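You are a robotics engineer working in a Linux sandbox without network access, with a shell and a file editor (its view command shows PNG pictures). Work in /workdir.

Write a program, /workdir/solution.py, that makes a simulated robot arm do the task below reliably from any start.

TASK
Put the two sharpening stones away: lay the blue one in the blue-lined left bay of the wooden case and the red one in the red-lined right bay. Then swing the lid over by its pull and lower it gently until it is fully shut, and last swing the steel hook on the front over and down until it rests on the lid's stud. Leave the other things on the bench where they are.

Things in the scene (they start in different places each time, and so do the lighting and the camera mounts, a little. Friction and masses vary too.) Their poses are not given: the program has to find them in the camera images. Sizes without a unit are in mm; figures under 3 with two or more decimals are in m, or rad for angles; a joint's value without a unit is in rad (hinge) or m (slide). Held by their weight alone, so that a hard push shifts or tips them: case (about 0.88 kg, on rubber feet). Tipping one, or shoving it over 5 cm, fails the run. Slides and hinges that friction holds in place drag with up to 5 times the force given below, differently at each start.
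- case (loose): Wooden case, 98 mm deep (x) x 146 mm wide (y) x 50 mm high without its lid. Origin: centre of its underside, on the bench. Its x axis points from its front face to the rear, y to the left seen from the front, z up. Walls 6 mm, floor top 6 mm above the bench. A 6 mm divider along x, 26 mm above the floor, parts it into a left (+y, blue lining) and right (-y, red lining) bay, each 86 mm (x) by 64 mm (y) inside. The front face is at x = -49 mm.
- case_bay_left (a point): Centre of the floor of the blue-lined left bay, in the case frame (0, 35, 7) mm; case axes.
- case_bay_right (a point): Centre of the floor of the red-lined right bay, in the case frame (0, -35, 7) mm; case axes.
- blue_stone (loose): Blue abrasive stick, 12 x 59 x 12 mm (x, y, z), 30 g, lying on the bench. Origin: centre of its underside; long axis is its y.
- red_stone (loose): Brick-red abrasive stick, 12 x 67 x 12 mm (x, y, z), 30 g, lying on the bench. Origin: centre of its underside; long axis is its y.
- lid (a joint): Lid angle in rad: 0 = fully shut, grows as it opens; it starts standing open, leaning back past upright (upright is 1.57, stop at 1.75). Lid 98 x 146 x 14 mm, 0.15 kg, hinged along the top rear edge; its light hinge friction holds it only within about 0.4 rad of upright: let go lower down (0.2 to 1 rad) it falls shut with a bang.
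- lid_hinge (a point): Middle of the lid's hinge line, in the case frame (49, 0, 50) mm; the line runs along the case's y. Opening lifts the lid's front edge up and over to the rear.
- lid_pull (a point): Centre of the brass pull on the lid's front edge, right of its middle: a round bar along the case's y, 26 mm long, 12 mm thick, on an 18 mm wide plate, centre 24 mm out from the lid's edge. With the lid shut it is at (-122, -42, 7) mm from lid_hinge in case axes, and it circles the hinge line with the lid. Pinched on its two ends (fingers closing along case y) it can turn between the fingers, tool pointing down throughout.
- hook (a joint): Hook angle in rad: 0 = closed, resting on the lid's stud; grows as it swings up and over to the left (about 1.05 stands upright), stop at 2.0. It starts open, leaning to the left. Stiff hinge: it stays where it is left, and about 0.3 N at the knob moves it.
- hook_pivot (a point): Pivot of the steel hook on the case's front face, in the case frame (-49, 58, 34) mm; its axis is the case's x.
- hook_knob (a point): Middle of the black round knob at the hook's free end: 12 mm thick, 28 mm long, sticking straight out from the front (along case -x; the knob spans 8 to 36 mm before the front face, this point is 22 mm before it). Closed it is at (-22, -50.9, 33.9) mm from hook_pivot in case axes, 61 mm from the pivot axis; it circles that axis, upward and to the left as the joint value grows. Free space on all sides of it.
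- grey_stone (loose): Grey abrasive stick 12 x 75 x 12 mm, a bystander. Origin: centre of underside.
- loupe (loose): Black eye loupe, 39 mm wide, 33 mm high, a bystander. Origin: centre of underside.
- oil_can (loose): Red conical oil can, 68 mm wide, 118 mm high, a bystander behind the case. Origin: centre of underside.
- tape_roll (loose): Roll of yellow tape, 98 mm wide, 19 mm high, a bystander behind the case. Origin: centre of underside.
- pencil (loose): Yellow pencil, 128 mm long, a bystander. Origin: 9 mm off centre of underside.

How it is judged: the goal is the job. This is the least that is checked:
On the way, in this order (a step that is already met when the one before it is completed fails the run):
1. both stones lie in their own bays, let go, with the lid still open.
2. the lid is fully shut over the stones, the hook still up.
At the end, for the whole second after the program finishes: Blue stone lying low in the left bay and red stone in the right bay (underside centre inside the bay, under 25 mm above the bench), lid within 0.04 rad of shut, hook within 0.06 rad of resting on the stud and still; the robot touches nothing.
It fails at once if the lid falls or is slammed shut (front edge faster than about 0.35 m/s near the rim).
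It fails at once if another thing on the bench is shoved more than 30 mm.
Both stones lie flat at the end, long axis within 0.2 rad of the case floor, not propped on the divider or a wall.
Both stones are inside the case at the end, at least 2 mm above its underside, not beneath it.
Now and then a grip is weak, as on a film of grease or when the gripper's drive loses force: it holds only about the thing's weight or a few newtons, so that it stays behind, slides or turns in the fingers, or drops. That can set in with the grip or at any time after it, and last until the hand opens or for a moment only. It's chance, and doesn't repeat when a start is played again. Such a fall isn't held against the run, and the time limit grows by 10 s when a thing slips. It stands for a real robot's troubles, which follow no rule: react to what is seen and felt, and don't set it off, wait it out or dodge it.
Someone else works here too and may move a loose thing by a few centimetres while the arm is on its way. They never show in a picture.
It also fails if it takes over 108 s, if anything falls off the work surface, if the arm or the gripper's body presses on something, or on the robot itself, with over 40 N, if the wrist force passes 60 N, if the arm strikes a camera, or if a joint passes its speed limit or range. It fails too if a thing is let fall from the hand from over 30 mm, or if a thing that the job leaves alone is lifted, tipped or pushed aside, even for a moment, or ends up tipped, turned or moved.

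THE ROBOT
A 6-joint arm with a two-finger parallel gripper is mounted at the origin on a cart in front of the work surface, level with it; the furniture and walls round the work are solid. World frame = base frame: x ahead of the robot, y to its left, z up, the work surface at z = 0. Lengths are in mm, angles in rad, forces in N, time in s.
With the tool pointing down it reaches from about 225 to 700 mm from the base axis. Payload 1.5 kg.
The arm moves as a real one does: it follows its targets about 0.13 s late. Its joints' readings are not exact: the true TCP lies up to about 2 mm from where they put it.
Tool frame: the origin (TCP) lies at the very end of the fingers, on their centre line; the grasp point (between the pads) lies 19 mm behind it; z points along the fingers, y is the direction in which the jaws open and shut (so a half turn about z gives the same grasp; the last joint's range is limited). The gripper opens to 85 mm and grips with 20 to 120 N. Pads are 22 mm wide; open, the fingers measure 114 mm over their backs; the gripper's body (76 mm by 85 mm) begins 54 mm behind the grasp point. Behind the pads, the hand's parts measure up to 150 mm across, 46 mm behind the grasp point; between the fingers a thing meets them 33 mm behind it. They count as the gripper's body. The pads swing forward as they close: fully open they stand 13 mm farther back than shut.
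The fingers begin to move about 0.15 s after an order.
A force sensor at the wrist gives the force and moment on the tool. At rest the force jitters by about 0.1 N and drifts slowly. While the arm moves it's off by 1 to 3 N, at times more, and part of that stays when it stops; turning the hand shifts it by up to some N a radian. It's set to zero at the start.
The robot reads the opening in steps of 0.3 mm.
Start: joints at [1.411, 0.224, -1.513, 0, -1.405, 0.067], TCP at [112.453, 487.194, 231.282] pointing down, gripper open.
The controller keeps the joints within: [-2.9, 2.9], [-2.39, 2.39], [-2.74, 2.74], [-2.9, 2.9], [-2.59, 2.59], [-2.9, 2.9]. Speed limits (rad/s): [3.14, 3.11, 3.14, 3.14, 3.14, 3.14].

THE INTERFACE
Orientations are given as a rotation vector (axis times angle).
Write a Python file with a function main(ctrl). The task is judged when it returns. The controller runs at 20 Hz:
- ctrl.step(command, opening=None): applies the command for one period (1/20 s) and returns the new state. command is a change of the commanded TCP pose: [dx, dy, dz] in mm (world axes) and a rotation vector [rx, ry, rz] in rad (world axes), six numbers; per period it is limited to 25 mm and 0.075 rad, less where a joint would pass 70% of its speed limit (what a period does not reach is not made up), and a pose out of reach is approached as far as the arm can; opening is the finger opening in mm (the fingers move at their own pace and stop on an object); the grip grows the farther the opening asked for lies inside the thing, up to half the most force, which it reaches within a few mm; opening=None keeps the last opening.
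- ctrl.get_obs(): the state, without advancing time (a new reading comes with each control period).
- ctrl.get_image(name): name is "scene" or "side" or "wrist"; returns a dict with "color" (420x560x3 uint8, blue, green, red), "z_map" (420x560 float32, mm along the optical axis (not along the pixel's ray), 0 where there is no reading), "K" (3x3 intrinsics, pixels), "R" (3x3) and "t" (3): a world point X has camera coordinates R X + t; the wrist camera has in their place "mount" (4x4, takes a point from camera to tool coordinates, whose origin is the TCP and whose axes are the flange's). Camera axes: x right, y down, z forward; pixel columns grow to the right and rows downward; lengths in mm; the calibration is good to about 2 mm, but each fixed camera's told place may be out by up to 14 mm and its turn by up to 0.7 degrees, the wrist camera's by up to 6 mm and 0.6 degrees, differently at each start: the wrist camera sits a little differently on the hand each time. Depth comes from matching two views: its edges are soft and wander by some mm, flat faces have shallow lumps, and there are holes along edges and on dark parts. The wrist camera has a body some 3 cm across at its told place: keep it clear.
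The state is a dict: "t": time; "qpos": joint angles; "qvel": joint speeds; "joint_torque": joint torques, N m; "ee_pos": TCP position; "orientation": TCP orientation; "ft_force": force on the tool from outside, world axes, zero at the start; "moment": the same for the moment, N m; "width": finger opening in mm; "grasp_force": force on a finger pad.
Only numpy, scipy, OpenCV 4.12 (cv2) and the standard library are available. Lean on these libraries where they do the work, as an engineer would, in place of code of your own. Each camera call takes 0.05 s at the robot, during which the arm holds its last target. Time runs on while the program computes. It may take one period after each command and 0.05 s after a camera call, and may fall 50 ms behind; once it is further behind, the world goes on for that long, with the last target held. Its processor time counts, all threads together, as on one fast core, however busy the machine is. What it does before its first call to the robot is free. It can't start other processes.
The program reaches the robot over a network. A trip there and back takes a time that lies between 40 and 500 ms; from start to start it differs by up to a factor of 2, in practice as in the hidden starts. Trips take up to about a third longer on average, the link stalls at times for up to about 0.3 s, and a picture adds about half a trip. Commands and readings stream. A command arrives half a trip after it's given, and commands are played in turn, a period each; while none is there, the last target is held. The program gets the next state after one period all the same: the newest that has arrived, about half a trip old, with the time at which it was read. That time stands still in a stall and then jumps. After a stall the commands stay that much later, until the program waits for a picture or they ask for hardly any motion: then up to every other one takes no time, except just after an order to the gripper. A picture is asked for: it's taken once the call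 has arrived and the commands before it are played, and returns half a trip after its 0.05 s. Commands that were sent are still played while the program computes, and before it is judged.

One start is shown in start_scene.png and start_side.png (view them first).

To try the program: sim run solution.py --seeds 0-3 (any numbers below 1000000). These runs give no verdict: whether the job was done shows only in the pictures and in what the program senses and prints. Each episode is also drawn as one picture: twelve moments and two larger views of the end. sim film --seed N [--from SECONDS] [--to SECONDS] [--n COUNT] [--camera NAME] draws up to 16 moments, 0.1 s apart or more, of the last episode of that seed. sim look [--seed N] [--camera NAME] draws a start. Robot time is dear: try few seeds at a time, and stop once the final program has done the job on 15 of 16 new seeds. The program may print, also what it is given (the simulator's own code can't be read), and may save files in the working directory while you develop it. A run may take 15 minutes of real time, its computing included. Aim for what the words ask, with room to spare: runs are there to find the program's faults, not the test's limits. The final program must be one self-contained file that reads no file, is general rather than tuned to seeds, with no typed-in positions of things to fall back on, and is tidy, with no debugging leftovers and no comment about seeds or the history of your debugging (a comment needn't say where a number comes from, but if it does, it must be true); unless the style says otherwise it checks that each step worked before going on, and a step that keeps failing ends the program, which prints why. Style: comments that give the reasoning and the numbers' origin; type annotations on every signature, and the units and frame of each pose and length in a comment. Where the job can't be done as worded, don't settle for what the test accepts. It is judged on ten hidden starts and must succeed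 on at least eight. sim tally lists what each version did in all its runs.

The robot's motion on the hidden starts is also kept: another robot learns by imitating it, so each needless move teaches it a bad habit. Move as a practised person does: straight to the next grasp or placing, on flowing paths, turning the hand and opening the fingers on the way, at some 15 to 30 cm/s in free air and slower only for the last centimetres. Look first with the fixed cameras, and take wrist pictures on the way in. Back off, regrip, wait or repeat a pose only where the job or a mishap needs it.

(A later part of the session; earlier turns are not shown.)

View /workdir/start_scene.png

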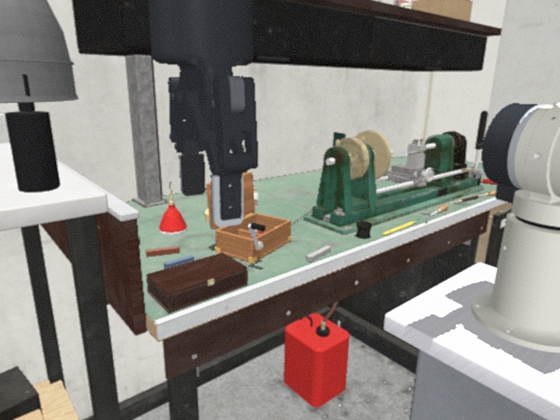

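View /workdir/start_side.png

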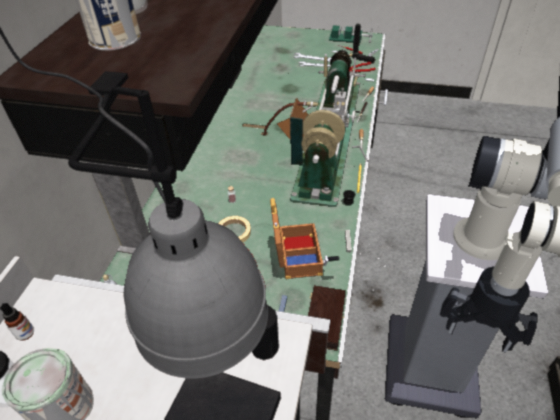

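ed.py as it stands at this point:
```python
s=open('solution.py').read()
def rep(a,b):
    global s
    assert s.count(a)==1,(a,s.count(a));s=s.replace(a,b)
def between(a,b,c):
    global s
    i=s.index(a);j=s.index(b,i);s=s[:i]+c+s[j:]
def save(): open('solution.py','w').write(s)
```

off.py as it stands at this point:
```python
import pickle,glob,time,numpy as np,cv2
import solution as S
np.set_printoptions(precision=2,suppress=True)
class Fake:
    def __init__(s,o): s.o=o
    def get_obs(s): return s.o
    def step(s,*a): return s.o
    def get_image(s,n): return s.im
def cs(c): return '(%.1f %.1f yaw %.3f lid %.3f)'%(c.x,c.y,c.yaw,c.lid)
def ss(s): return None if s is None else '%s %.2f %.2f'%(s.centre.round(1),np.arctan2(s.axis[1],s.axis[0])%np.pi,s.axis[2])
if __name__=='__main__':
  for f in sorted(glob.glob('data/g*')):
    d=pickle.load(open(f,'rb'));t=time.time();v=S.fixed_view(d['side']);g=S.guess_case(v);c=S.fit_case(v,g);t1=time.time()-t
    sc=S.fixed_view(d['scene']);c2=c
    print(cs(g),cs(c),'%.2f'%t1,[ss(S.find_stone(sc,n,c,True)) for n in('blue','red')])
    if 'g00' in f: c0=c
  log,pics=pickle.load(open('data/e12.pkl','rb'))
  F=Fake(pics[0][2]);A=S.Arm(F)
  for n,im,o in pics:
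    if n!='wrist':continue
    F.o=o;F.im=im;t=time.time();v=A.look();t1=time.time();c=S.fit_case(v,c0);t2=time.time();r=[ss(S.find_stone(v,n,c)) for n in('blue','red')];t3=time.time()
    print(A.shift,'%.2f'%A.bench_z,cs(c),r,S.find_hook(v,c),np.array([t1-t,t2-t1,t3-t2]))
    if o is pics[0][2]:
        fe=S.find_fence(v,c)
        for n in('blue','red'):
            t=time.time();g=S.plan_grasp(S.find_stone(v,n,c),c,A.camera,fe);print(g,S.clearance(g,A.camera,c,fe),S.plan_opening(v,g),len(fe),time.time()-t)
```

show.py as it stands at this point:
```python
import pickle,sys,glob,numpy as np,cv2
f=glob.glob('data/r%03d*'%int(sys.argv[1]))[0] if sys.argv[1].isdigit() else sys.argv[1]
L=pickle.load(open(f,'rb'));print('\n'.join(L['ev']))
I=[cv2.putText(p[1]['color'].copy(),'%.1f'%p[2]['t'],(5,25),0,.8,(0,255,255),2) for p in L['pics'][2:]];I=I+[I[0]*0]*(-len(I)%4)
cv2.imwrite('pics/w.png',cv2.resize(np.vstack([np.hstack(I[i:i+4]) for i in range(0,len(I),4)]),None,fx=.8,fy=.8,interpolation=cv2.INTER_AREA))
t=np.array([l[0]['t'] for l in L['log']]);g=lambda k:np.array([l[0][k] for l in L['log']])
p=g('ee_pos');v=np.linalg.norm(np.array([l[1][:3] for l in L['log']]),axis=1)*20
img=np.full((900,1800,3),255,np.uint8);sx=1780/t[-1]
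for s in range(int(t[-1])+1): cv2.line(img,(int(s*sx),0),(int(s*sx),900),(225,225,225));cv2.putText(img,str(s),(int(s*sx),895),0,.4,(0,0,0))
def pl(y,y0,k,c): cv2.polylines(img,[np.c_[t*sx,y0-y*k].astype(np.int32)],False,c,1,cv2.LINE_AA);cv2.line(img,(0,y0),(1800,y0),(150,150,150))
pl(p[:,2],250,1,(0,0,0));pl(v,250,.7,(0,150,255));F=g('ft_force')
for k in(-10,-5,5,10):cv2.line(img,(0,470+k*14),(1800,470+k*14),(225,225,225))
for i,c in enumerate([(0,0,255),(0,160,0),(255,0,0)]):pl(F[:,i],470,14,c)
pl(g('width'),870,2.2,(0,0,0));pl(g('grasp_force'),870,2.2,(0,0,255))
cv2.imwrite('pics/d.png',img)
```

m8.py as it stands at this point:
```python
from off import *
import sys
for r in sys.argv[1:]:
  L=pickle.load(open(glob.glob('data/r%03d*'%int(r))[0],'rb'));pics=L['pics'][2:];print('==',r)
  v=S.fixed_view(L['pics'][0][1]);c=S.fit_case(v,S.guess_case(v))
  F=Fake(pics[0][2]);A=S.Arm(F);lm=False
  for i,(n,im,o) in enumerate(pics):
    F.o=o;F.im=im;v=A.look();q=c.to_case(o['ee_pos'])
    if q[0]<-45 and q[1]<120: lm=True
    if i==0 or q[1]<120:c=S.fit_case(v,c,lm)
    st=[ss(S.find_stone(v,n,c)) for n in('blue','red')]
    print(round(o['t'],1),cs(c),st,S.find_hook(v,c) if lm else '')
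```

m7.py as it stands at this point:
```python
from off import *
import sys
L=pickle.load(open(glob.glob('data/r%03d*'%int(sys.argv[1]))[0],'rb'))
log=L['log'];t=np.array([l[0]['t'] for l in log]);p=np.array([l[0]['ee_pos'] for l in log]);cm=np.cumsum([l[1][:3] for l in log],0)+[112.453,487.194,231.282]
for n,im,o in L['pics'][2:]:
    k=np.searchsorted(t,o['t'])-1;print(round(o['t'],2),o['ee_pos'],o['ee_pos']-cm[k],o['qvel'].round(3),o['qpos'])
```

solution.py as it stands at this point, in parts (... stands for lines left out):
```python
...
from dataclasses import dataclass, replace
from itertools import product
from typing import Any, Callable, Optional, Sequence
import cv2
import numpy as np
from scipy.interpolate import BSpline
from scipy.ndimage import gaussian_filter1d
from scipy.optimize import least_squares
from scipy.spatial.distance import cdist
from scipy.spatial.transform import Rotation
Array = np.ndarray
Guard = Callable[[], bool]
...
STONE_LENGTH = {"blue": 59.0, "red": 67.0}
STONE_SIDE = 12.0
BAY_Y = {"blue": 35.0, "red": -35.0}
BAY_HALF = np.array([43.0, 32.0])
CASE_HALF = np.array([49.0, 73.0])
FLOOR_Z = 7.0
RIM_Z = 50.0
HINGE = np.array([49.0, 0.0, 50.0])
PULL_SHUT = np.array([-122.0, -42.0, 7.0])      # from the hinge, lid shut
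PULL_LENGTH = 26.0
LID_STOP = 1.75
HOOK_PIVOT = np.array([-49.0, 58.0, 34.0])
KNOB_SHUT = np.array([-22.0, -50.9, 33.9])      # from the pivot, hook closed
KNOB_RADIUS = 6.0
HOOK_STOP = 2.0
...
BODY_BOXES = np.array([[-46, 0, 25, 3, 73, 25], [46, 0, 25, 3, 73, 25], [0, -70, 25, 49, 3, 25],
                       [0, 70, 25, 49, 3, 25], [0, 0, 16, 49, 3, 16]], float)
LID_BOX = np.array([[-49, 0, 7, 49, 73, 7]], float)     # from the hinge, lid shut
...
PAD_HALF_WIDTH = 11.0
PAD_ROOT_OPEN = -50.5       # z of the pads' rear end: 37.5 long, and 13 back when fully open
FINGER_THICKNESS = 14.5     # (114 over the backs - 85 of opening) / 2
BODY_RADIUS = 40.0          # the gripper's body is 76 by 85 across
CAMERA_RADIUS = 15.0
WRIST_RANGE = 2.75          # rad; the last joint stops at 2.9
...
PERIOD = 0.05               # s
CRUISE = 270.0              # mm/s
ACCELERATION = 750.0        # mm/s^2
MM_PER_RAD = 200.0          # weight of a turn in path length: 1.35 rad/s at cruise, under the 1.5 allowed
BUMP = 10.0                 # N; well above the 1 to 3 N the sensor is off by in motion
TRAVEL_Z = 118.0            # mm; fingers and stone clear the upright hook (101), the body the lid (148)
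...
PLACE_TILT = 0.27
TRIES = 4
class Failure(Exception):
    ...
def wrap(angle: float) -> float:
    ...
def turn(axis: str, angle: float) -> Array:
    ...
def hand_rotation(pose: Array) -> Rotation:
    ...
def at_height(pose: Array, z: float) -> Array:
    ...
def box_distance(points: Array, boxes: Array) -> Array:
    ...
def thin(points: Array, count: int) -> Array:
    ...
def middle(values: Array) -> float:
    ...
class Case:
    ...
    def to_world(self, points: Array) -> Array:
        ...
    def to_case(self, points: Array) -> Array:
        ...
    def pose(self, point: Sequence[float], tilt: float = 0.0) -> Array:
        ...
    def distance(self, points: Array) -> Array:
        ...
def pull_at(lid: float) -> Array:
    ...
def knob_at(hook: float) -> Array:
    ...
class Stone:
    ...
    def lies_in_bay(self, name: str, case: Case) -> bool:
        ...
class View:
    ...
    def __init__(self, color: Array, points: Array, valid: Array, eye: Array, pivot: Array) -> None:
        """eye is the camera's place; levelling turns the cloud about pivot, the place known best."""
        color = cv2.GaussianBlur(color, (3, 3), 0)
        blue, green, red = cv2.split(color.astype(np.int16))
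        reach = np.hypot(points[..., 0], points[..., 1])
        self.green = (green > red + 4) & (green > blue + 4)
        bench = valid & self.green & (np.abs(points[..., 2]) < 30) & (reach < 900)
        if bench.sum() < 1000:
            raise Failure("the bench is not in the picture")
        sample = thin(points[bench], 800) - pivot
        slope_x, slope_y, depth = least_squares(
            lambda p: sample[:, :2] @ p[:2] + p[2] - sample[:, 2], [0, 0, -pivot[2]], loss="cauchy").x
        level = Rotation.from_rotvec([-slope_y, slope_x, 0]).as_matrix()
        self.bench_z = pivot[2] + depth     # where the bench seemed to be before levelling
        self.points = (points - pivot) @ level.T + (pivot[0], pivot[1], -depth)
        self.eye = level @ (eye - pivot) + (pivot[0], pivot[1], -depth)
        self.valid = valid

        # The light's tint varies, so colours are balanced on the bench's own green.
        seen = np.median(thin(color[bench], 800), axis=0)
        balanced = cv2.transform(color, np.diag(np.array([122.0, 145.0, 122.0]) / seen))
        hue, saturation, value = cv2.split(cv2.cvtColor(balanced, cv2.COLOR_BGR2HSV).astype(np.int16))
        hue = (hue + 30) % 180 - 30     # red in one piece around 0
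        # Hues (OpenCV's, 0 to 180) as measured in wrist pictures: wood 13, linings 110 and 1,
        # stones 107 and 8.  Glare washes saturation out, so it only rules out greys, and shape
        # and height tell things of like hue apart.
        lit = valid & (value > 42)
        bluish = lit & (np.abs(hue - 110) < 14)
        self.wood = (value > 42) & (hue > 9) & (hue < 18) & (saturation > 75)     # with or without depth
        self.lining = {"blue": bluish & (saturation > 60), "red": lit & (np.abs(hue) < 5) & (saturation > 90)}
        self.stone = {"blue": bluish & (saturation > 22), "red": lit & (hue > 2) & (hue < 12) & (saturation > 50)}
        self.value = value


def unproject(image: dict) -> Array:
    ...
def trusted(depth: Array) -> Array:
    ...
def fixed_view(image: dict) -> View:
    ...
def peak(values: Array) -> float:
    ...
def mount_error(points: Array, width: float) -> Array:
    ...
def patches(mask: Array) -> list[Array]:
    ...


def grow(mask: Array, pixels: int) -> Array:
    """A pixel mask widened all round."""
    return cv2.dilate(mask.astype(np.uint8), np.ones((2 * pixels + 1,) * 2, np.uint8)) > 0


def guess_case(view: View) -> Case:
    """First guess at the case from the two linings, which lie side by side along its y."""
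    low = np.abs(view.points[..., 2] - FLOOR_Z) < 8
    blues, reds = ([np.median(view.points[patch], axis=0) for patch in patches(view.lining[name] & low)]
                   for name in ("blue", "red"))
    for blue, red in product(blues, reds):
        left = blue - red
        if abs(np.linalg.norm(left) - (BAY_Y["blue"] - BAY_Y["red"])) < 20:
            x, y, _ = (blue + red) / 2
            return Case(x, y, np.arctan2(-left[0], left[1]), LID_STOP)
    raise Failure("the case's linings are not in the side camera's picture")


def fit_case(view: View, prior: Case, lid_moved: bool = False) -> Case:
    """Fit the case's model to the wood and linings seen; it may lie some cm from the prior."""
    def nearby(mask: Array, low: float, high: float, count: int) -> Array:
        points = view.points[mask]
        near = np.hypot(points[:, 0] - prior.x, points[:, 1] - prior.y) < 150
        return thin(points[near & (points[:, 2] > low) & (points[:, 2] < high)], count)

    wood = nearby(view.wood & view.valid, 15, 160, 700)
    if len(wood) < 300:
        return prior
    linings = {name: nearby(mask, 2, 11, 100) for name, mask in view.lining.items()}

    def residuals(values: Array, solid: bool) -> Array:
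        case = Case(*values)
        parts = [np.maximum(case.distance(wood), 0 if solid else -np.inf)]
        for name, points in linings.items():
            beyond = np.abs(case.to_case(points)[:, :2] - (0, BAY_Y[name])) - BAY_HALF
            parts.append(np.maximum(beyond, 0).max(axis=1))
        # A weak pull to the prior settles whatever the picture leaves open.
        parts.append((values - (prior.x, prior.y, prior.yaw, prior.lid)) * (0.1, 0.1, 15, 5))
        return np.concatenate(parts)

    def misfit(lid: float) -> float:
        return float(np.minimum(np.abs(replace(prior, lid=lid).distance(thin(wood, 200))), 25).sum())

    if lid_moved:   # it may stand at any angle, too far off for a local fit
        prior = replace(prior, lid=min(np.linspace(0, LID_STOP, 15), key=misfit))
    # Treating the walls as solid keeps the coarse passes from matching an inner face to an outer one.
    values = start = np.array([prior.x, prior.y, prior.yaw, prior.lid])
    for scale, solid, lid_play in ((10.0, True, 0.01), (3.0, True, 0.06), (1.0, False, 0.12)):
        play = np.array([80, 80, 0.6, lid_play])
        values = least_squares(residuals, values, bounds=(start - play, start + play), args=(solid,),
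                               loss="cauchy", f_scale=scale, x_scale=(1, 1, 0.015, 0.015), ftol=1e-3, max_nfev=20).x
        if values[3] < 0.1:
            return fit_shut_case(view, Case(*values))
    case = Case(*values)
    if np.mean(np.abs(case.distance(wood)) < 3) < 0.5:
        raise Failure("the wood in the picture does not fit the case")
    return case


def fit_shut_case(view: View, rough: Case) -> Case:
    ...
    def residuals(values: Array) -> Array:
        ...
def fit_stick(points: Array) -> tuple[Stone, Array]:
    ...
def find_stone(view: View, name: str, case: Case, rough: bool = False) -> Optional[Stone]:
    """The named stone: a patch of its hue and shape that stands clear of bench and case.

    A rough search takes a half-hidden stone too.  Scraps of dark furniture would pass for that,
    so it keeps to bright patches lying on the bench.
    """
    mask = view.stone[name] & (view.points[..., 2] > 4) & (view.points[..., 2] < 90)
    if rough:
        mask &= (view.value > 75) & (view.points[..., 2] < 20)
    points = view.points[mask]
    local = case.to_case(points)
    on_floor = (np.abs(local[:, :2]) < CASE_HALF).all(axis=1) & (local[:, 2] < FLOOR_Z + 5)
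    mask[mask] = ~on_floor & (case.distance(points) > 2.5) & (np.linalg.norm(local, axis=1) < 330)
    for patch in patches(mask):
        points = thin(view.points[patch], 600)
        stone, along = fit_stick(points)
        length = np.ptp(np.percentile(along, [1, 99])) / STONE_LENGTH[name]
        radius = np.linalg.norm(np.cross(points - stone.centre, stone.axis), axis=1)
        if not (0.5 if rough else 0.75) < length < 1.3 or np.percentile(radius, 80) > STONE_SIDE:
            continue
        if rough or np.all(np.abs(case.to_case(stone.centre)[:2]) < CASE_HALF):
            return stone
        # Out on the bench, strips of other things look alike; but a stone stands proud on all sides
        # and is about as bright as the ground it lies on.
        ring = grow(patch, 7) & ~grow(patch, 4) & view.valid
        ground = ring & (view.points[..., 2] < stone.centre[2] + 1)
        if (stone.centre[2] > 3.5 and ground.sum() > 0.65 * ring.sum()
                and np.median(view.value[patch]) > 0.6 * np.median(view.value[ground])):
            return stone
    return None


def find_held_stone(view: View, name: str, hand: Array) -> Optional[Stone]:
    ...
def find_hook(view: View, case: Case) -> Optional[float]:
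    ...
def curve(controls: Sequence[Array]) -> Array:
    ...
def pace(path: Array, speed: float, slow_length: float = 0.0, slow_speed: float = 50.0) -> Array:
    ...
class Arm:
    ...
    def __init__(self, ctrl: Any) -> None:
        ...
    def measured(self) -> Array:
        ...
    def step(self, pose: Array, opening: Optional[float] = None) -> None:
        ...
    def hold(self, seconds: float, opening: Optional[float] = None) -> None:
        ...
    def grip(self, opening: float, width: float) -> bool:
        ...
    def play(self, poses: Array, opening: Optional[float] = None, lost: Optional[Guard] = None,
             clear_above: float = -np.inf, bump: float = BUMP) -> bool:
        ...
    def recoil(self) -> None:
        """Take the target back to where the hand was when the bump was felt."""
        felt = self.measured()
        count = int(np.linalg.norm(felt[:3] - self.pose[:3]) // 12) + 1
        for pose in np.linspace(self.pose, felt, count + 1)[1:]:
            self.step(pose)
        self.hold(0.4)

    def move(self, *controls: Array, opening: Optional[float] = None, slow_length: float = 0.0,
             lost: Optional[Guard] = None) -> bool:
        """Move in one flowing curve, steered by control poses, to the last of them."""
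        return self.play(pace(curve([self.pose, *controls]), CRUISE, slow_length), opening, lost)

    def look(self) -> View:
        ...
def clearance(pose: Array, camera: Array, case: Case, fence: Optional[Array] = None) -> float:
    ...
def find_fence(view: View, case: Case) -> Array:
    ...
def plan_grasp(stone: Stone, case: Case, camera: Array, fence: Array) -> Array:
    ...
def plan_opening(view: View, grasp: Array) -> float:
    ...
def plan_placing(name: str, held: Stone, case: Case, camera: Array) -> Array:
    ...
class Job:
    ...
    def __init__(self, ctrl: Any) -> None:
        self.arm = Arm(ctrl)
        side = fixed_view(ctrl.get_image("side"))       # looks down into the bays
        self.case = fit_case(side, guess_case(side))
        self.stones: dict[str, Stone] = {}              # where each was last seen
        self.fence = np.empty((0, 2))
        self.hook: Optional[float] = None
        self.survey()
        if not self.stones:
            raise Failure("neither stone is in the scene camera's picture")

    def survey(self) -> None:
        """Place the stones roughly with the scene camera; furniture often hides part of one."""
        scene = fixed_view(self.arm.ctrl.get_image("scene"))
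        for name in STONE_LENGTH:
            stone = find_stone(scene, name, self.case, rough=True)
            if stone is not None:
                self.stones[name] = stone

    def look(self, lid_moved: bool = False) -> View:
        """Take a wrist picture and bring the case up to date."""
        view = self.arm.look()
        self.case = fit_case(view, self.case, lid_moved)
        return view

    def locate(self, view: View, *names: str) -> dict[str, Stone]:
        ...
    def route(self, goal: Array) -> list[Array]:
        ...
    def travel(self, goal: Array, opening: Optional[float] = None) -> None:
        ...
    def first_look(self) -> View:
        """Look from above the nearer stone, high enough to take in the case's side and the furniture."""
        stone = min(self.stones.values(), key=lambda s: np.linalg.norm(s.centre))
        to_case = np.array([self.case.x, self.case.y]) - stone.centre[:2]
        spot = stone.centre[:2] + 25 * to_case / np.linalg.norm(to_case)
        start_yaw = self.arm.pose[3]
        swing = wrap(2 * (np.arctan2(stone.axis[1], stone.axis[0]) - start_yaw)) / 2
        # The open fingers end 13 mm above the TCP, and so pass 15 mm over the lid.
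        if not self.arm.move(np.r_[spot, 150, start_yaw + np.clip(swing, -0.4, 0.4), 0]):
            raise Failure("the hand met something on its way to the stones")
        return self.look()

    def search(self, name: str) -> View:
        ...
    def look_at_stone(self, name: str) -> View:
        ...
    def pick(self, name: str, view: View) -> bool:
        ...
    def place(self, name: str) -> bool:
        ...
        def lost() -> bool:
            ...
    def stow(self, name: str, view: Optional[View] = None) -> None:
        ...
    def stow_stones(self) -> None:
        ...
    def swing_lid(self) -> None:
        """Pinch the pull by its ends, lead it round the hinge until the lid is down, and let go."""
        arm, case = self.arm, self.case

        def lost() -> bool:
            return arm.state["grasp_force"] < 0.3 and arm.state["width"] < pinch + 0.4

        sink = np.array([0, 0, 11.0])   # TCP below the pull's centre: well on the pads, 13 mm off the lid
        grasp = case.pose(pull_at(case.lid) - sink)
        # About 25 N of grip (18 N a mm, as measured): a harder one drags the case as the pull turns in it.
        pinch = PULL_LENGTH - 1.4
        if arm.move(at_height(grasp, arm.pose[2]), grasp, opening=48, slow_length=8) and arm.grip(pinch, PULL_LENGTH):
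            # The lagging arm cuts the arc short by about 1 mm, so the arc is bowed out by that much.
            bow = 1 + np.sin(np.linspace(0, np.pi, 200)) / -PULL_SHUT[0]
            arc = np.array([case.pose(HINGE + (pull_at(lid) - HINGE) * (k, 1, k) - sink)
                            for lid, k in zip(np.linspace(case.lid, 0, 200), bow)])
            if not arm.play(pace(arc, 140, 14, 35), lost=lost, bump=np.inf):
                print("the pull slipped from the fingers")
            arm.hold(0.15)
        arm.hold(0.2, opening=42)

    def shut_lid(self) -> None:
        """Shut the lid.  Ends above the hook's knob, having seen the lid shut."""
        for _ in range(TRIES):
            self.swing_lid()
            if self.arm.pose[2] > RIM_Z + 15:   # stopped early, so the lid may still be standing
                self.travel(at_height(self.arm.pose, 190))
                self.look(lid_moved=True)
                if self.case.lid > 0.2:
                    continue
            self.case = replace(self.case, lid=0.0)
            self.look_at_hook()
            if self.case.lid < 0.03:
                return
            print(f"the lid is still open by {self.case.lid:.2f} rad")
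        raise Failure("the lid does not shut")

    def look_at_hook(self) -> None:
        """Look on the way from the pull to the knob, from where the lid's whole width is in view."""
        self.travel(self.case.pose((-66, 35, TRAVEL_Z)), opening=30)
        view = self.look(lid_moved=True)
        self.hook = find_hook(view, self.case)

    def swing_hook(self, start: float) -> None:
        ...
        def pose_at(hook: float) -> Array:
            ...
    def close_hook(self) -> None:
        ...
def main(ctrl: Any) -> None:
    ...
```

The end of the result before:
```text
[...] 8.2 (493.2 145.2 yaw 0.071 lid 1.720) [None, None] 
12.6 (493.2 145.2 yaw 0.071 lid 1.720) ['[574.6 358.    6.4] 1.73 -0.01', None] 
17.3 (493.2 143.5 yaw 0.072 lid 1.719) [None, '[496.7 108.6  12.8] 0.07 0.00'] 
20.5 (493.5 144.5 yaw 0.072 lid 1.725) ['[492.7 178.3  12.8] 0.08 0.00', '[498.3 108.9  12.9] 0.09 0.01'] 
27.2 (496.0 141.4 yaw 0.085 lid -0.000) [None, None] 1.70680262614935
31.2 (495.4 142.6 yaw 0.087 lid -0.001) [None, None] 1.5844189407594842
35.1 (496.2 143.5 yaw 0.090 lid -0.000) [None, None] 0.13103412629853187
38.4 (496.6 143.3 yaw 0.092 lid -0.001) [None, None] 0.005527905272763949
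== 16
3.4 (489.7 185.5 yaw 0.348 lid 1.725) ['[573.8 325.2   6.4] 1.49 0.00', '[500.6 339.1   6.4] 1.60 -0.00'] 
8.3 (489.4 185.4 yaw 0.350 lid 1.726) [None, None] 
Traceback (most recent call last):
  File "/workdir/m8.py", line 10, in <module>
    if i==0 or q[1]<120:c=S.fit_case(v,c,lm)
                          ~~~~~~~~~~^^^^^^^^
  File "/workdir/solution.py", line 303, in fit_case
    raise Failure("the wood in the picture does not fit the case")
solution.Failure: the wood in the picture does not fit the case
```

```bash
cd /workdir; python3 - <<'E'
from ed import *
rep("lid_moved: bool = False) -> Case:\n    \"\"\"Fit the case's model to the wood and linings seen; it may lie some cm from the prior.\"\"\"","lid_moved: bool = False) -> Optional[Case]:\n    \"\"\"Fit the case's model, from a prior up to some cm off; None if the picture does not bear it out.\"\"\"")
rep("    if len(wood) < 300:\n        return prior","    if len(wood) < 300:\n        return None")
rep('''    if np.mean(np.abs(case.distance(wood)) < 3) < 0.5:
        raise Failure("the wood in the picture does not fit the case")
    return case
''','''    return case if np.mean(np.abs(case.distance(wood)) < 3) > 0.5 else None
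''')
rep('''def guess_case(view: View) -> Case:
    """First guess at the case from the two linings, which lie side by side along its y."""''','''def find_case(view: View) -> Case:
    """The open case, without a prior: its two linings lie side by side along its y."""''')
rep('''            return Case(x, y, np.arctan2(-left[0], left[1]), LID_STOP)
    raise Failure("the case's linings are not in the side camera's picture")''','''            case = fit_case(view, Case(x, y, np.arctan2(-left[0], left[1]), LID_STOP))
            if case is not None:
                return case
    raise Failure("the case is not to be found in the picture")''')
rep('''        side = fixed_view(ctrl.get_image("side"))       # looks down into the bays
        self.case = fit_case(side, guess_case(side))
        self.stones: dict[str, Stone] = {}              # where each was last seen
        self.fence = np.empty((0, 2))
        self.hook: Optional[float] = None
        self.survey()
        if not self.stones:
            raise Failure("neither stone is in the scene camera's picture")
''','''        self.case = find_case(fixed_view(ctrl.get_image("side")))   # this camera looks down into the bays
        scene = fixed_view(ctrl.get_image("scene"))                 # and this one past the lamp at the stones
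        found = {name: find_stone(scene, name, self.case, rough=True) for name in STONE_LENGTH}
        self.stones = {name: stone for name, stone in found.items() if stone is not None}   # as last seen
        if not self.stones:
            raise Failure("neither stone is in the scene camera's picture")
        self.fence = np.empty((0, 2))       # world xy of the tall furniture seen so far
        self.hook: Optional[float] = None   # rad, as last seen
''')
between("    def survey(self)","    def look(self, lid","")
rep("self.case = fit_case(view, self.case, lid_moved)","self.case = fit_case(view, self.case, lid_moved) or find_case(view)")
rep('''on its way to the stones")
        return self.look()''','''on its way to the stones")
        view = self.arm.look()
        self.case = fit_case(view, self.case) or self.case      # it may be hidden behind the fingers
        return view''')
save()
E
sed -i 's/c=S.fit_case(v,S.guess_case(v))/c=S.find_case(v)/; s/c=S.fit_case(v,c,lm)/c=S.fit_case(v,c,lm) or print("NOFIT") or c/' m8.py; OMP_NUM_THREADS=1 python3 m8.py 16 17 18 19 20; python3 - <<'E'
from off import *
for f in sorted(glob.glob('data/g*')):
    v=S.fixed_view(pickle.load(open(f,'rb'))['side']);c=S.find_case(v);P=v.points[v.wood&v.valid];P=P[(np.hypot(P[:,0]-c.x,P[:,1]-c.y)<150)&(P[:,2]>15)&(P[:,2]<160)];print(cs(c),len(P),np.mean(abs(c.distance(P))<3).round(2))
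E
```

```text
== 16
3.4 (489.7 185.5 yaw 0.348 lid 1.725) ['[573.8 325.2   6.4] 1.49 0.00', '[500.6 339.1   6.4] 1.60 -0.00'] 
8.3 (489.4 185.4 yaw 0.350 lid 1.726) [None, None] 
NOFIT
12.5 (489.4 185.4 yaw 0.350 lid 1.726) ['[575.5 325.2   6.5] 1.49 -0.01', None] 
17.1 (489.2 186.1 yaw 0.350 lid 1.727) [None, '[500.4 154.8  12.8] 0.35 0.00'] 
20.7 (489.8 186.2 yaw 0.348 lid 1.728) ['[478.8 216.9  12.8] 0.36 0.00', '[501.5 154.6  12.7] 0.33 0.01'] 
26.4 (491.0 186.6 yaw 0.350 lid -0.001) [None, None] 1.7551163549851714
31.0 (490.7 186.5 yaw 0.354 lid 0.000) [None, None] 0.0028658406387895878
== 17
3.1 (476.1 143.0 yaw 0.239 lid 1.745) ['[563.6 349.3   6.3] 1.33 0.00', '[497.6 340.    6.5] 1.57 -0.00'] 
7.9 (477.0 143.1 yaw 0.238 lid 1.743) [None, '[406.7 279.2  30.9] 0.11 0.00'] 
12.1 (477.0 143.1 yaw 0.238 lid 1.743) ['[565.4 350.    6.4] 1.32 -0.00', None] 
16.4 (476.6 142.7 yaw 0.237 lid 1.742) [None, '[485.4 111.8  12.7] 0.23 -0.00'] 
19.4 (477.2 143.5 yaw 0.236 lid 1.745) ['[470.9 174.3  12.7] 0.23 0.00', '[486.6 112.3  12.6] 0.25 0.00'] 
25.0 (478.7 142.3 yaw 0.244 lid 0.035) [None, None] 1.5500485928462424
28.8 (478.3 143.0 yaw 0.243 lid 0.000) [None, None] 1.546915327644377
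33.0 (478.7 142.7 yaw 0.243 lid 0.000) [None, None] 0.0017390562218336804
== 18
3.4 (502.6 159.5 yaw 0.091 lid 1.704) ['[577.6 343.5   6.4] 1.34 0.00', '[504.4 338.    6.5] 1.56 -0.00'] 
8.4 (502.8 159.5 yaw 0.092 lid 1.706) [None, None] 
12.6 (502.8 159.5 yaw 0.092 lid 1.706) ['[578.7 344.1   6.4] 1.34 -0.01', None] 
16.8 (502.9 159.4 yaw 0.090 lid 1.704) [None, '[506.7 128.   12.9] 0.09 -0.00'] 
19.9 (502.8 159.9 yaw 0.090 lid 1.711) ['[501.4 191.6  12.6] 0.10 -0.00', '[507.3 128.3  12.6] 0.09 -0.00'] 
25.5 (504.2 159.4 yaw 0.101 lid 0.001) [None, None] 1.5822918802882853
29.8 (504.2 159.3 yaw 0.101 lid 0.000) [None, None] 1.5820592877396957
31.4 (504.1 159.4 yaw 0.101 lid -0.000) [None, None] 1.5814949523898614
== 19
3.3 (496.9 177.5 yaw 0.140 lid 1.689) ['[497.9 338.1   6.4] 1.24 0.02', '[568.  359.1   6.4] 1.38 0.00'] 
7.6 (497.9 177.0 yaw 0.142 lid 1.691) [None, None] 
11.5 (497.9 177.0 yaw 0.142 lid 1.691) [None, '[568.9 359.7   6.5] 1.38 -0.00'] 
15.8 (498.5 176.7 yaw 0.142 lid 1.691) ['[495.2 208.1  12.8] 0.12 0.01', None] 
18.7 (499.0 177.7 yaw 0.144 lid 1.694) ['[495.5 209.2  12.8] 0.14 -0.01', '[504.9 145.6  12.8] 0.13 0.00'] 
24.0 (500.3 177.7 yaw 0.139 lid -0.000) [None, None] 1.5504622126100378
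28.1 (500.9 177.8 yaw 0.146 lid -0.001) [None, None] 1.5547237130975864
29.5 (500.6 177.8 yaw 0.142 lid -0.000) [None, None] 1.55329460716194
33.4 (501.1 177.8 yaw 0.143 lid -0.001) [None, None] 1.5519498149132143
34.8 (500.7 178.0 yaw 0.137 lid -0.001) [None, None] 1.5487974100433421
38.9 (501.0 177.9 yaw 0.144 lid -0.001) [None, None] 1.5523355536696193
== 20
3.2 (480.5 146.8 yaw 0.086 lid 1.733) ['[587.1 337.3   6.4] 1.25 0.00', '[504.5 349.8   6.4] 1.32 -0.00'] 
7.2 (480.5 146.8 yaw 0.086 lid 1.733) ['[586.8 337.1   6.4] 1.24 0.01', '[502.1 349.5   6.4] 1.31 -0.00'] 
11.4 (482.2 146.1 yaw 0.083 lid 1.735) [None, None] 
15.5 (482.2 146.1 yaw 0.083 lid 1.735) ['[588.4 338.8   6.5] 1.25 -0.00', None] 
19.7 (481.8 145.7 yaw 0.082 lid 1.735) [None, '[485.2 113.7  12.8] 0.09 0.00'] 
22.7 (482.5 147.1 yaw 0.085 lid 1.738) ['[481.2 177.8  12.6] 0.08 0.00', '[486.7 114.7  12.7] 0.09 0.01'] 
28.1 (483.3 146.0 yaw 0.089 lid -0.001) [None, None] 1.76857281161632
32.2 (484.0 145.9 yaw 0.091 lid -0.000) [None, None] 1.7681152114101621
33.6 (483.3 146.2 yaw 0.089 lid -0.000) [None, None] 1.7673802346336085
37.6 (484.0 146.0 yaw 0.091 lid 0.002) [None, None] 1.7672474242473244
39.0 (483.2 146.1 yaw 0.090 lid -0.001) [None, None] 1.7681147267348478
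43.1 (484.3 145.9 yaw 0.091 lid 0.001) [None, None] 1.7697034602967492
44.6 (483.3 146.5 yaw 0.090 lid -0.001) [None, None] 1.7683488028405405
49.0 (483.7 145.9 yaw 0.090 lid 0.000) [None, None] 0.006069076362503062
(495.8 147.9 yaw 0.081 lid 1.736) 1597 0.92
(493.0 153.0 yaw 0.112 lid 1.746) 1521 0.92
(475.1 154.3 yaw 0.223 lid 1.750) 1397 0.9
(491.2 183.0 yaw 0.340 lid 1.742) 1205 0.87
(511.6 150.5 yaw 0.108 lid 1.721) 1568 0.91
(500.1 174.7 yaw 0.150 lid 1.670) 1454 0.93
(487.1 161.6 yaw 0.172 lid 1.719) 1431 0.94
(496.7 191.6 yaw 0.121 lid 1.666) 1572 0.9
(481.4 178.6 yaw 0.299 lid 1.742) 1224 0.88
(509.4 154.1 yaw 0.112 lid 1.699) 1541 0.93
(496.7 158.5 yaw 0.087 lid 1.734) 1772 0.89
(508.1 150.9 yaw 0.310 lid 1.748) 1188 0.92
```

```bash
cd /workdir; python3 show.py 17 >/dev/null; python3 - <<'E'
from off import *
L=pickle.load(open(glob.glob('data/r017*')[0],'rb'));c=S.Case(477.2,143.5,.236,0)
for o,cm,op in L['log']:
    if 22.8<o['t']<24.8: print(round(o['t'],2),c.to_case(o['ee_pos']),o['ft_force'],round(o['width'],1),round(o['grasp_force'],1),op)
E
```

View /workdir/pics/w.png

View /workdir/pics/d.png

```text
22.81 [-68.88 -43.94  68.28] [-6.13 -1.21  3.31] 25.1 27.2 None
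22.84 [-69.55 -43.95  65.58] [-5.63 -0.93  3.01] 25.1 27.2 None
22.91 [-70.39 -43.96  61.63] [-6.35 -0.65  3.46] 25.1 27.2 None
22.97 [-70.65 -44.    59.18] [-5.56 -2.23  3.4 ] 25.1 27.2 None
23.02 [-70.83 -44.02  57.37] [-5.17 -2.68  2.78] 25.1 27.2 None
23.06 [-70.95 -44.02  55.9 ] [-5.8  -2.43  2.93] 25.1 27.2 None
23.11 [-71.09 -44.03  54.16] [-6.02 -2.7   2.89] 25.1 27.2 None
23.17 [-71.23 -44.04  52.15] [-5.34 -3.04  2.9 ] 25.1 27.2 None
23.22 [-71.37 -44.05  50.58] [-5.07 -2.85  2.76] 25.1 27.2 None
23.26 [-71.49 -44.05  49.51] [-5.21 -2.5   2.59] 25.1 27.2 None
23.31 [-71.58 -44.05  48.66] [-4.9 -2.6  2.5] 25.1 27.2 42
23.36 [-71.61 -44.06  48.23] [-4.91 -2.78  2.41] 25.1 27.2 42
23.42 [-71.63 -44.06  48.06] [-5.41 -2.85  2.48] 25.1 27.2 42
23.46 [-71.63 -44.06  48.03] [-5.46 -2.79  2.58] 25.1 27.2 42
23.51 [-71.62 -44.06  48.02] [-5.61 -2.9   2.48] 25.1 27.2 None
23.57 [-71.63 -44.05  48.01] [-5.53 -2.68  2.64] 25.1 27.2 None
23.61 [-71.22 -44.02  48.04] [-0.28 -0.36  0.  ] 27.5 0.0 None
23.66 [-70.05 -43.91  48.07] [ 0.71 -0.26  0.34] 34.7 0.0 None
23.72 [-69.94 -43.48  48.06] [ 0.21 -0.15  0.03] 41.6 0.0 30
23.75 [-69.95 -43.18  48.05] [ 0.5  -0.17  0.02] 42.0 0.0 30
23.82 [-70.25 -42.59  47.85] [ 0.01  0.04 -0.1 ] 42.0 0.0 30
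23.86 [-70.6  -42.27  47.91] [ 1.09  0.54 -0.66] 42.0 0.0 30
23.91 [-72.92 -42.06  49.11] [ 0.71  0.62 -0.62] 42.0 0.0 30
23.94 [-74.82 -41.96  51.09] [ 0.53  0.55 -0.43] 42.0 0.0 30
23.98 [-76.87 -41.88  55.07] [-0.6  -0.79 -1.52] 42.0 0.0 30
24.05 [-77.42 -41.71  65.01] [ 1.09  0.59 -0.38] 33.7 0.0 30
24.09 [-76.81 -41.56  72.39] [ 0.53  0.22 -0.7 ] 30.3 0.0 30
24.15 [-75.82 -40.96  82.48] [-0.24 -0.72  0.22] 29.9 0.0 30
24.18 [-75.37 -40.08  87.68] [ 0.65 -0.49 -0.14] 29.9 0.0 30
24.27 [-74.51 -34.42  98.36] [ 0.59 -0.31 -0.12] 29.9 0.0 30
24.32 [-73.71 -27.85 103.6 ] [ 0.9  -1.42 -0.29] 29.9 0.0 30
24.35 [-72.95 -22.19 106.54] [ 0.86 -0.55 -0.41] 29.9 0.0 30
24.4 [-71.76 -12.38 109.97] [-0.47 -0.5   0.5 ] 29.9 0.0 30
24.46 [-70.49  -0.25 112.95] [-0.38 -0.21  1.03] 29.9 0.0 30
24.51 [-69.36   9.54 115.24] [-0.73 -0.07  1.14] 29.9 0.0 30
24.56 [-68.32  18.04 117.08] [-0.16  0.64  0.71] 29.9 0.0 30
24.62 [-67.53  25.78 118.08] [0.35 0.56 0.92] 29.9 0.0 None
24.67 [-67.16  30.39 118.28] [ 0.71 -0.21  0.24] 29.9 0.0 None
24.71 [-66.91  32.85 118.2 ] [ 0.57 -0.49  0.24] 29.9 0.0 None
```

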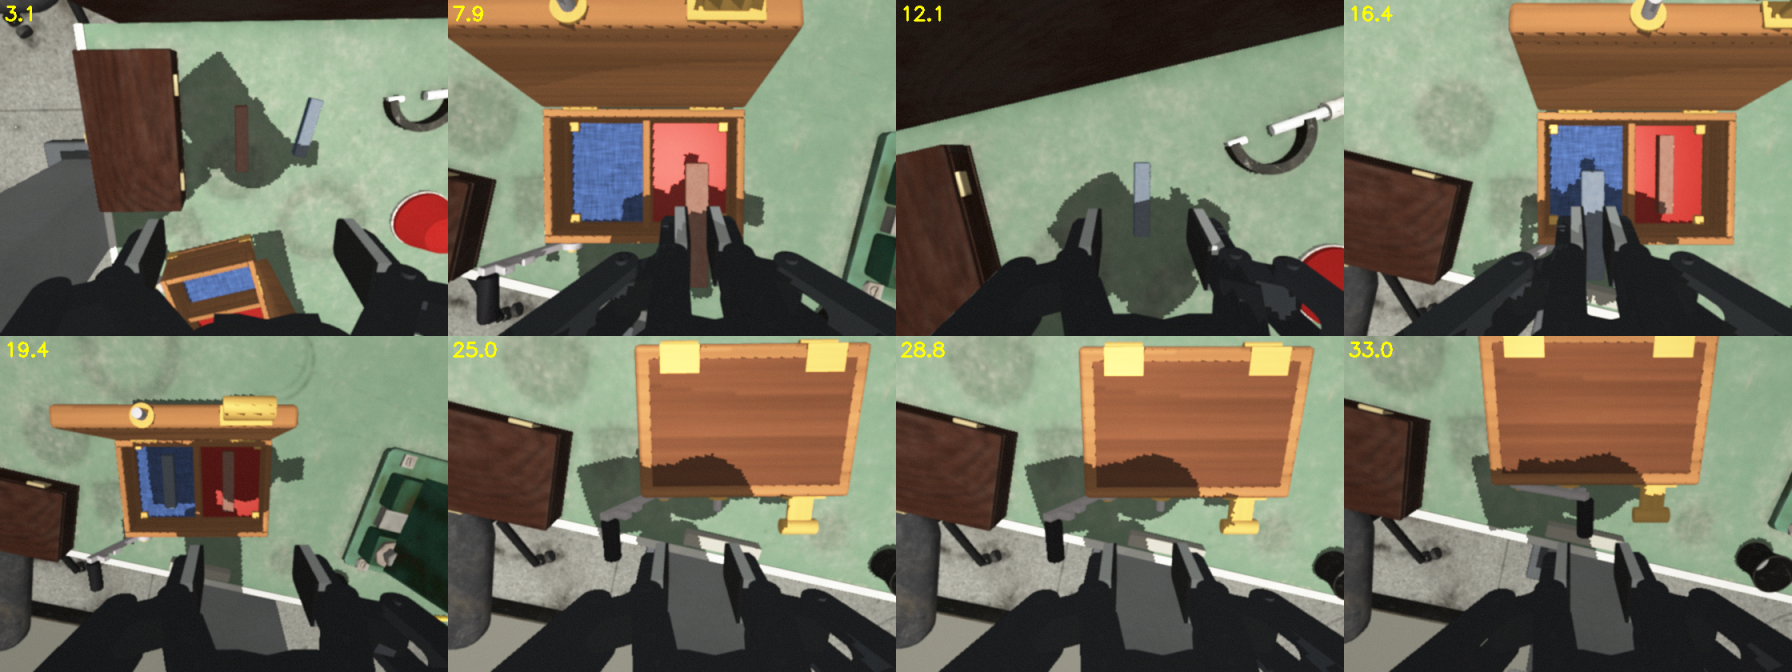

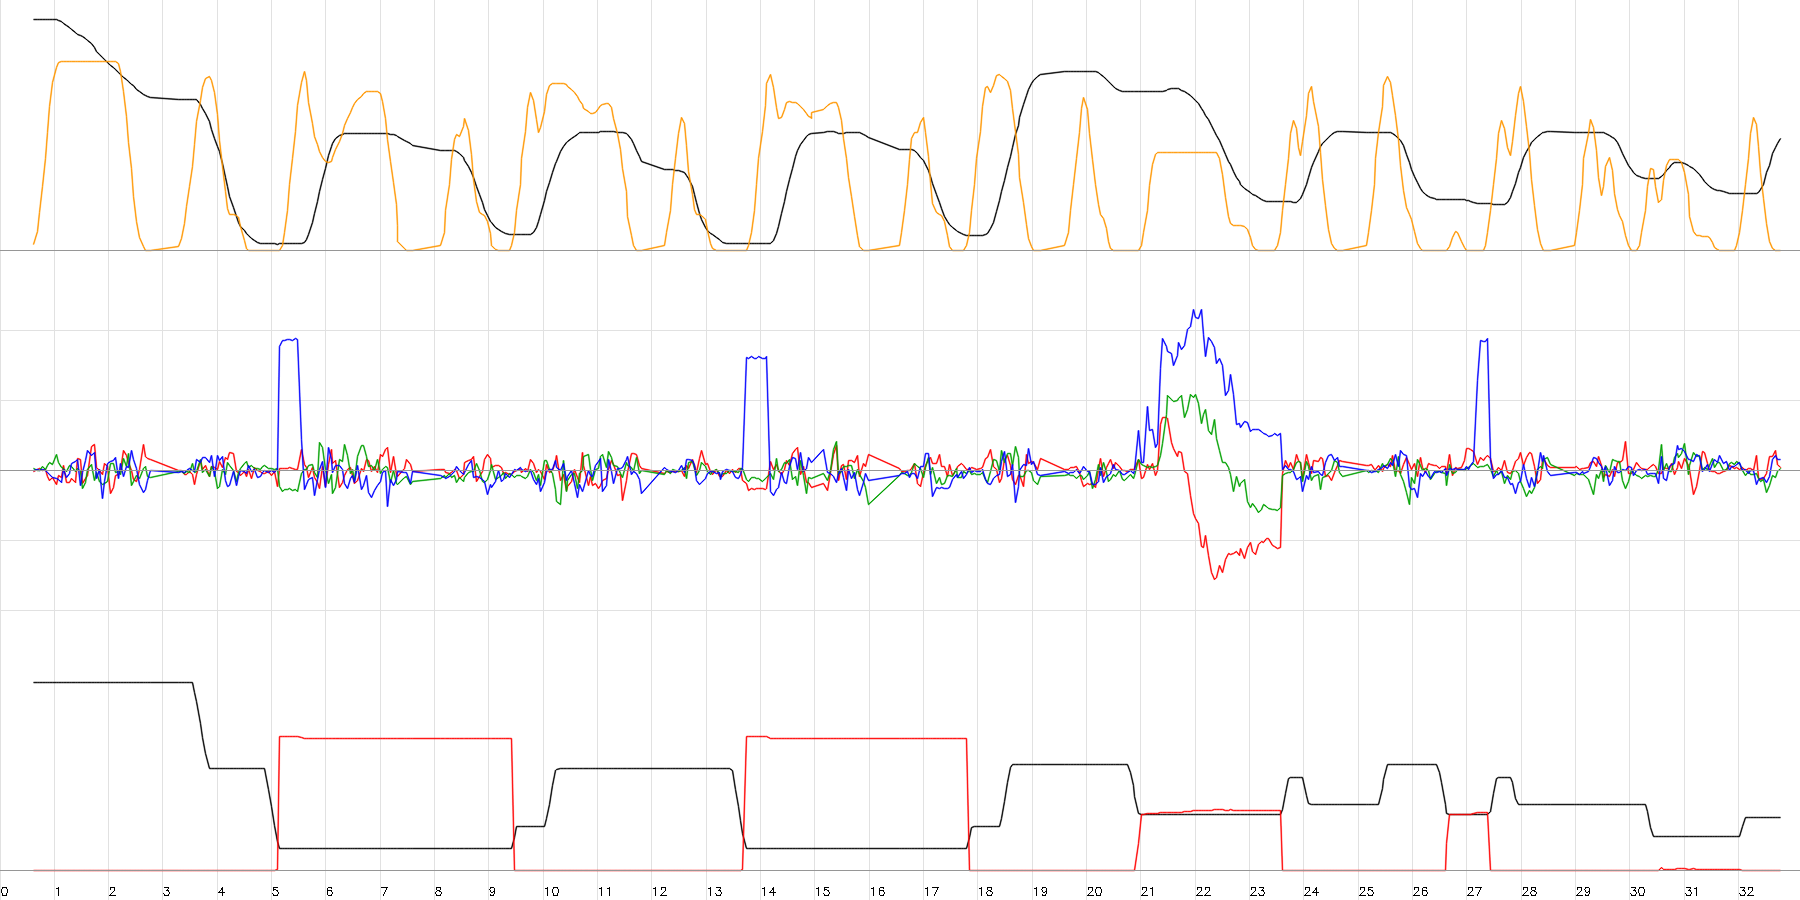

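```bash
cd /workdir; python3 - <<'E'
from ed import *
between("        # About 25 N of grip","    def shut_lid",'''        # About 16 N of grip (18 N a mm, as measured): a harder one drags the case as the pull turns in it.
        pinch = PULL_LENGTH - 0.9
        if arm.move(at_height(grasp, arm.pose[2]), grasp, opening=48, slow_length=8) and arm.grip(pinch, PULL_LENGTH):
            # The lagging arm cuts the arc short by about 1 mm, so the arc is bowed out by that much.
            bow = 1 + np.sin(np.linspace(0, np.pi, 200)) / -PULL_SHUT[0]
            arc = np.array([case.pose(HINGE + (pull_at(lid) - HINGE) * (k, 1, k) - sink)
                            for lid, k in zip(np.linspace(case.lid, 0, 200), bow)])
            if arm.play(pace(arc, 140, 12, 35), lost=lost, bump=np.inf):
                arm.seat()
            else:
                print("the pull slipped from the fingers")
        arm.hold(0.2, opening=42)

''')
rep('''    def move(self, *controls''','''    def seat(self) -> None:
        """Creep down, 8 mm at most, until what is held is felt to rest.

        The arm's give and creep in the pads leave it some mm high.  At 6 mm/s the late readings
        let the hand press on by 2 mm, which is some 9 N: too little to tip the case.
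        """
        unseated = min(self.state["ft_force"][2], self.free_force[2] + 3)
        for z in self.pose[2] - np.arange(0.3, 8, 0.3):
            self.step(at_height(self.pose, z))
            if self.state["ft_force"][2] > unseated + 2.5:
                break

    def move(self, *controls''')
rep("(-66, 35, TRAVEL_Z)), opening=30)","(-66, 35, TRAVEL_Z)))")
rep('''        # Out on the bench, strips of other things look alike; but a stone stands proud on all sides
        # and is about as bright as the ground it lies on.
''','''        # Out on the bench, strips of other things look alike; but a stone stands proud on all sides
        # and is about as bright as the ground it lies on.
        if patch[:, :3].any() or patch[:, -3:].any() or patch[:3].any():
            continue
''')
rep('''        length = np.ptp(np.percentile(along, [1, 99])) / STONE_LENGTH[name]''','''        excess = np.ptp(np.percentile(along, [1, 99])) - STONE_LENGTH[name]''')
rep("if not (0.5 if rough else 0.75) < length < 1.3 or","if not (-30 < excess < 20 if rough else -16 < excess < 8) or")
save()
E
python3 - <<'E'
from off import *
import solution
src=open('solution.py').read().replace("        self.value = value","        self.value = value;self.h=hue;self.s=saturation");exec(src,S.__dict__)
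for r in (14,16,17,18,19,20):
  L=pickle.load(open(glob.glob('data/r%03d*'%r)[0],'rb'));pics=L['pics'][2:]
  c=S.find_case(S.fixed_view(L['pics'][0][1]));F=Fake(pics[0][2]);A=S.Arm(F)
  for i,(n,im,o) in enumerate(pics[:6]):
    F.o=o;F.im=im;v=A.look();q=c.to_case(o['ee_pos'])
    if q[0]<-45:break
    c=S.fit_case(v,c) or c
    for n in('blue','red'):
        s=S.find_stone(v,n,c)
        if s is None:continue
        d=v.points-s.centre;m=v.valid&(abs(d@s.axis)<25)&(abs(d@np.cross(s.axis,[0,0,1]))<3.5)&(abs(d[...,2]-6)<3)
        print(r,i,n,[np.percentile(k[m],[3,50,97]).astype(int).tolist() for k in(v.h,v.s,v.value)],v.stone[n][m].mean().round(2))
E
```

```text
14 0 blue [[105, 106, 107], [42, 46, 52], [142, 144, 146]] 1.0
14 0 red [[8, 9, 9], [87, 92, 98], [148, 151, 153]] 1.0
14 2 blue [[106, 107, 109], [41, 45, 49], [144, 146, 148]] 1.0
14 3 red [[8, 8, 9], [86, 93, 99], [145, 151, 152]] 1.0
14 4 blue [[109, 110, 112], [41, 44, 48], [148, 150, 152]] 1.0
14 4 red [[5, 7, 8], [88, 95, 100], [72, 74, 161]] 1.0
16 0 blue [[102, 104, 106], [38, 41, 45], [141, 142, 144]] 1.0
16 0 red [[8, 10, 12], [77, 83, 92], [81, 113, 149]] 0.95
16 2 blue [[100, 105, 107], [36, 42, 48], [76, 142, 145]] 1.0
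16 3 red [[7, 8, 9], [90, 95, 101], [146, 149, 151]] 1.0
16 4 blue [[106, 108, 111], [40, 44, 50], [74, 76, 142]] 1.0
16 4 red [[6, 7, 8], [92, 97, 103], [82, 150, 152]] 1.0
17 0 blue [[102, 104, 106], [39, 43, 47], [59, 143, 144]] 1.0
17 0 red [[8, 9, 11], [84, 89, 96], [62, 64, 65]] 1.0
17 2 blue [[104, 106, 109], [40, 45, 50], [61, 148, 151]] 1.0
17 3 red [[9, 10, 11], [81, 87, 92], [148, 152, 154]] 1.0
17 4 blue [[104, 107, 111], [37, 42, 49], [60, 62, 64]] 1.0
17 4 red [[6, 8, 9], [88, 93, 97], [64, 66, 151]] 1.0
18 0 blue [[104, 106, 106], [38, 44, 48], [127, 128, 129]] 1.0
18 0 red [[8, 9, 10], [85, 89, 96], [76, 152, 155]] 1.0
18 2 blue [[104, 107, 109], [41, 46, 51], [70, 127, 147]] 1.0
18 3 red [[8, 9, 9], [87, 93, 100], [131, 145, 150]] 1.0
18 4 blue [[108, 109, 111], [41, 44, 50], [93, 150, 151]] 1.0
18 4 red [[5, 7, 8], [93, 98, 104], [76, 79, 139]] 1.0
19 0 blue [[101, 103, 104], [36, 40, 47], [83, 139, 148]] 1.0
19 0 red [[8, 9, 11], [89, 94, 99], [87, 89, 109]] 1.0
19 2 red [[8, 9, 10], [90, 95, 100], [89, 91, 92]] 1.0
19 3 blue [[103, 104, 106], [33, 38, 46], [83, 145, 147]] 1.0
19 4 blue [[104, 106, 108], [36, 41, 47], [80, 116, 148]] 1.0
19 4 red [[8, 8, 9], [88, 95, 100], [86, 142, 146]] 1.0
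20 0 blue [[105, 106, 108], [43, 47, 50], [141, 143, 144]] 1.0
20 0 red [[8, 8, 9], [88, 93, 99], [148, 150, 152]] 1.0
20 1 blue [[104, 106, 107], [41, 45, 50], [141, 142, 144]] 1.0
20 1 red [[8, 9, 9], [84, 90, 97], [146, 150, 152]] 1.0
20 3 blue [[107, 108, 110], [45, 49, 54], [143, 146, 148]] 1.0
20 4 red [[8, 9, 10], [86, 91, 98], [118, 149, 152]] 1.0
20 5 blue [[107, 108, 110], [41, 44, 47], [148, 151, 152]] 1.0
20 5 red [[7, 7, 8], [92, 97, 103], [156, 159, 161]] 1.0
```

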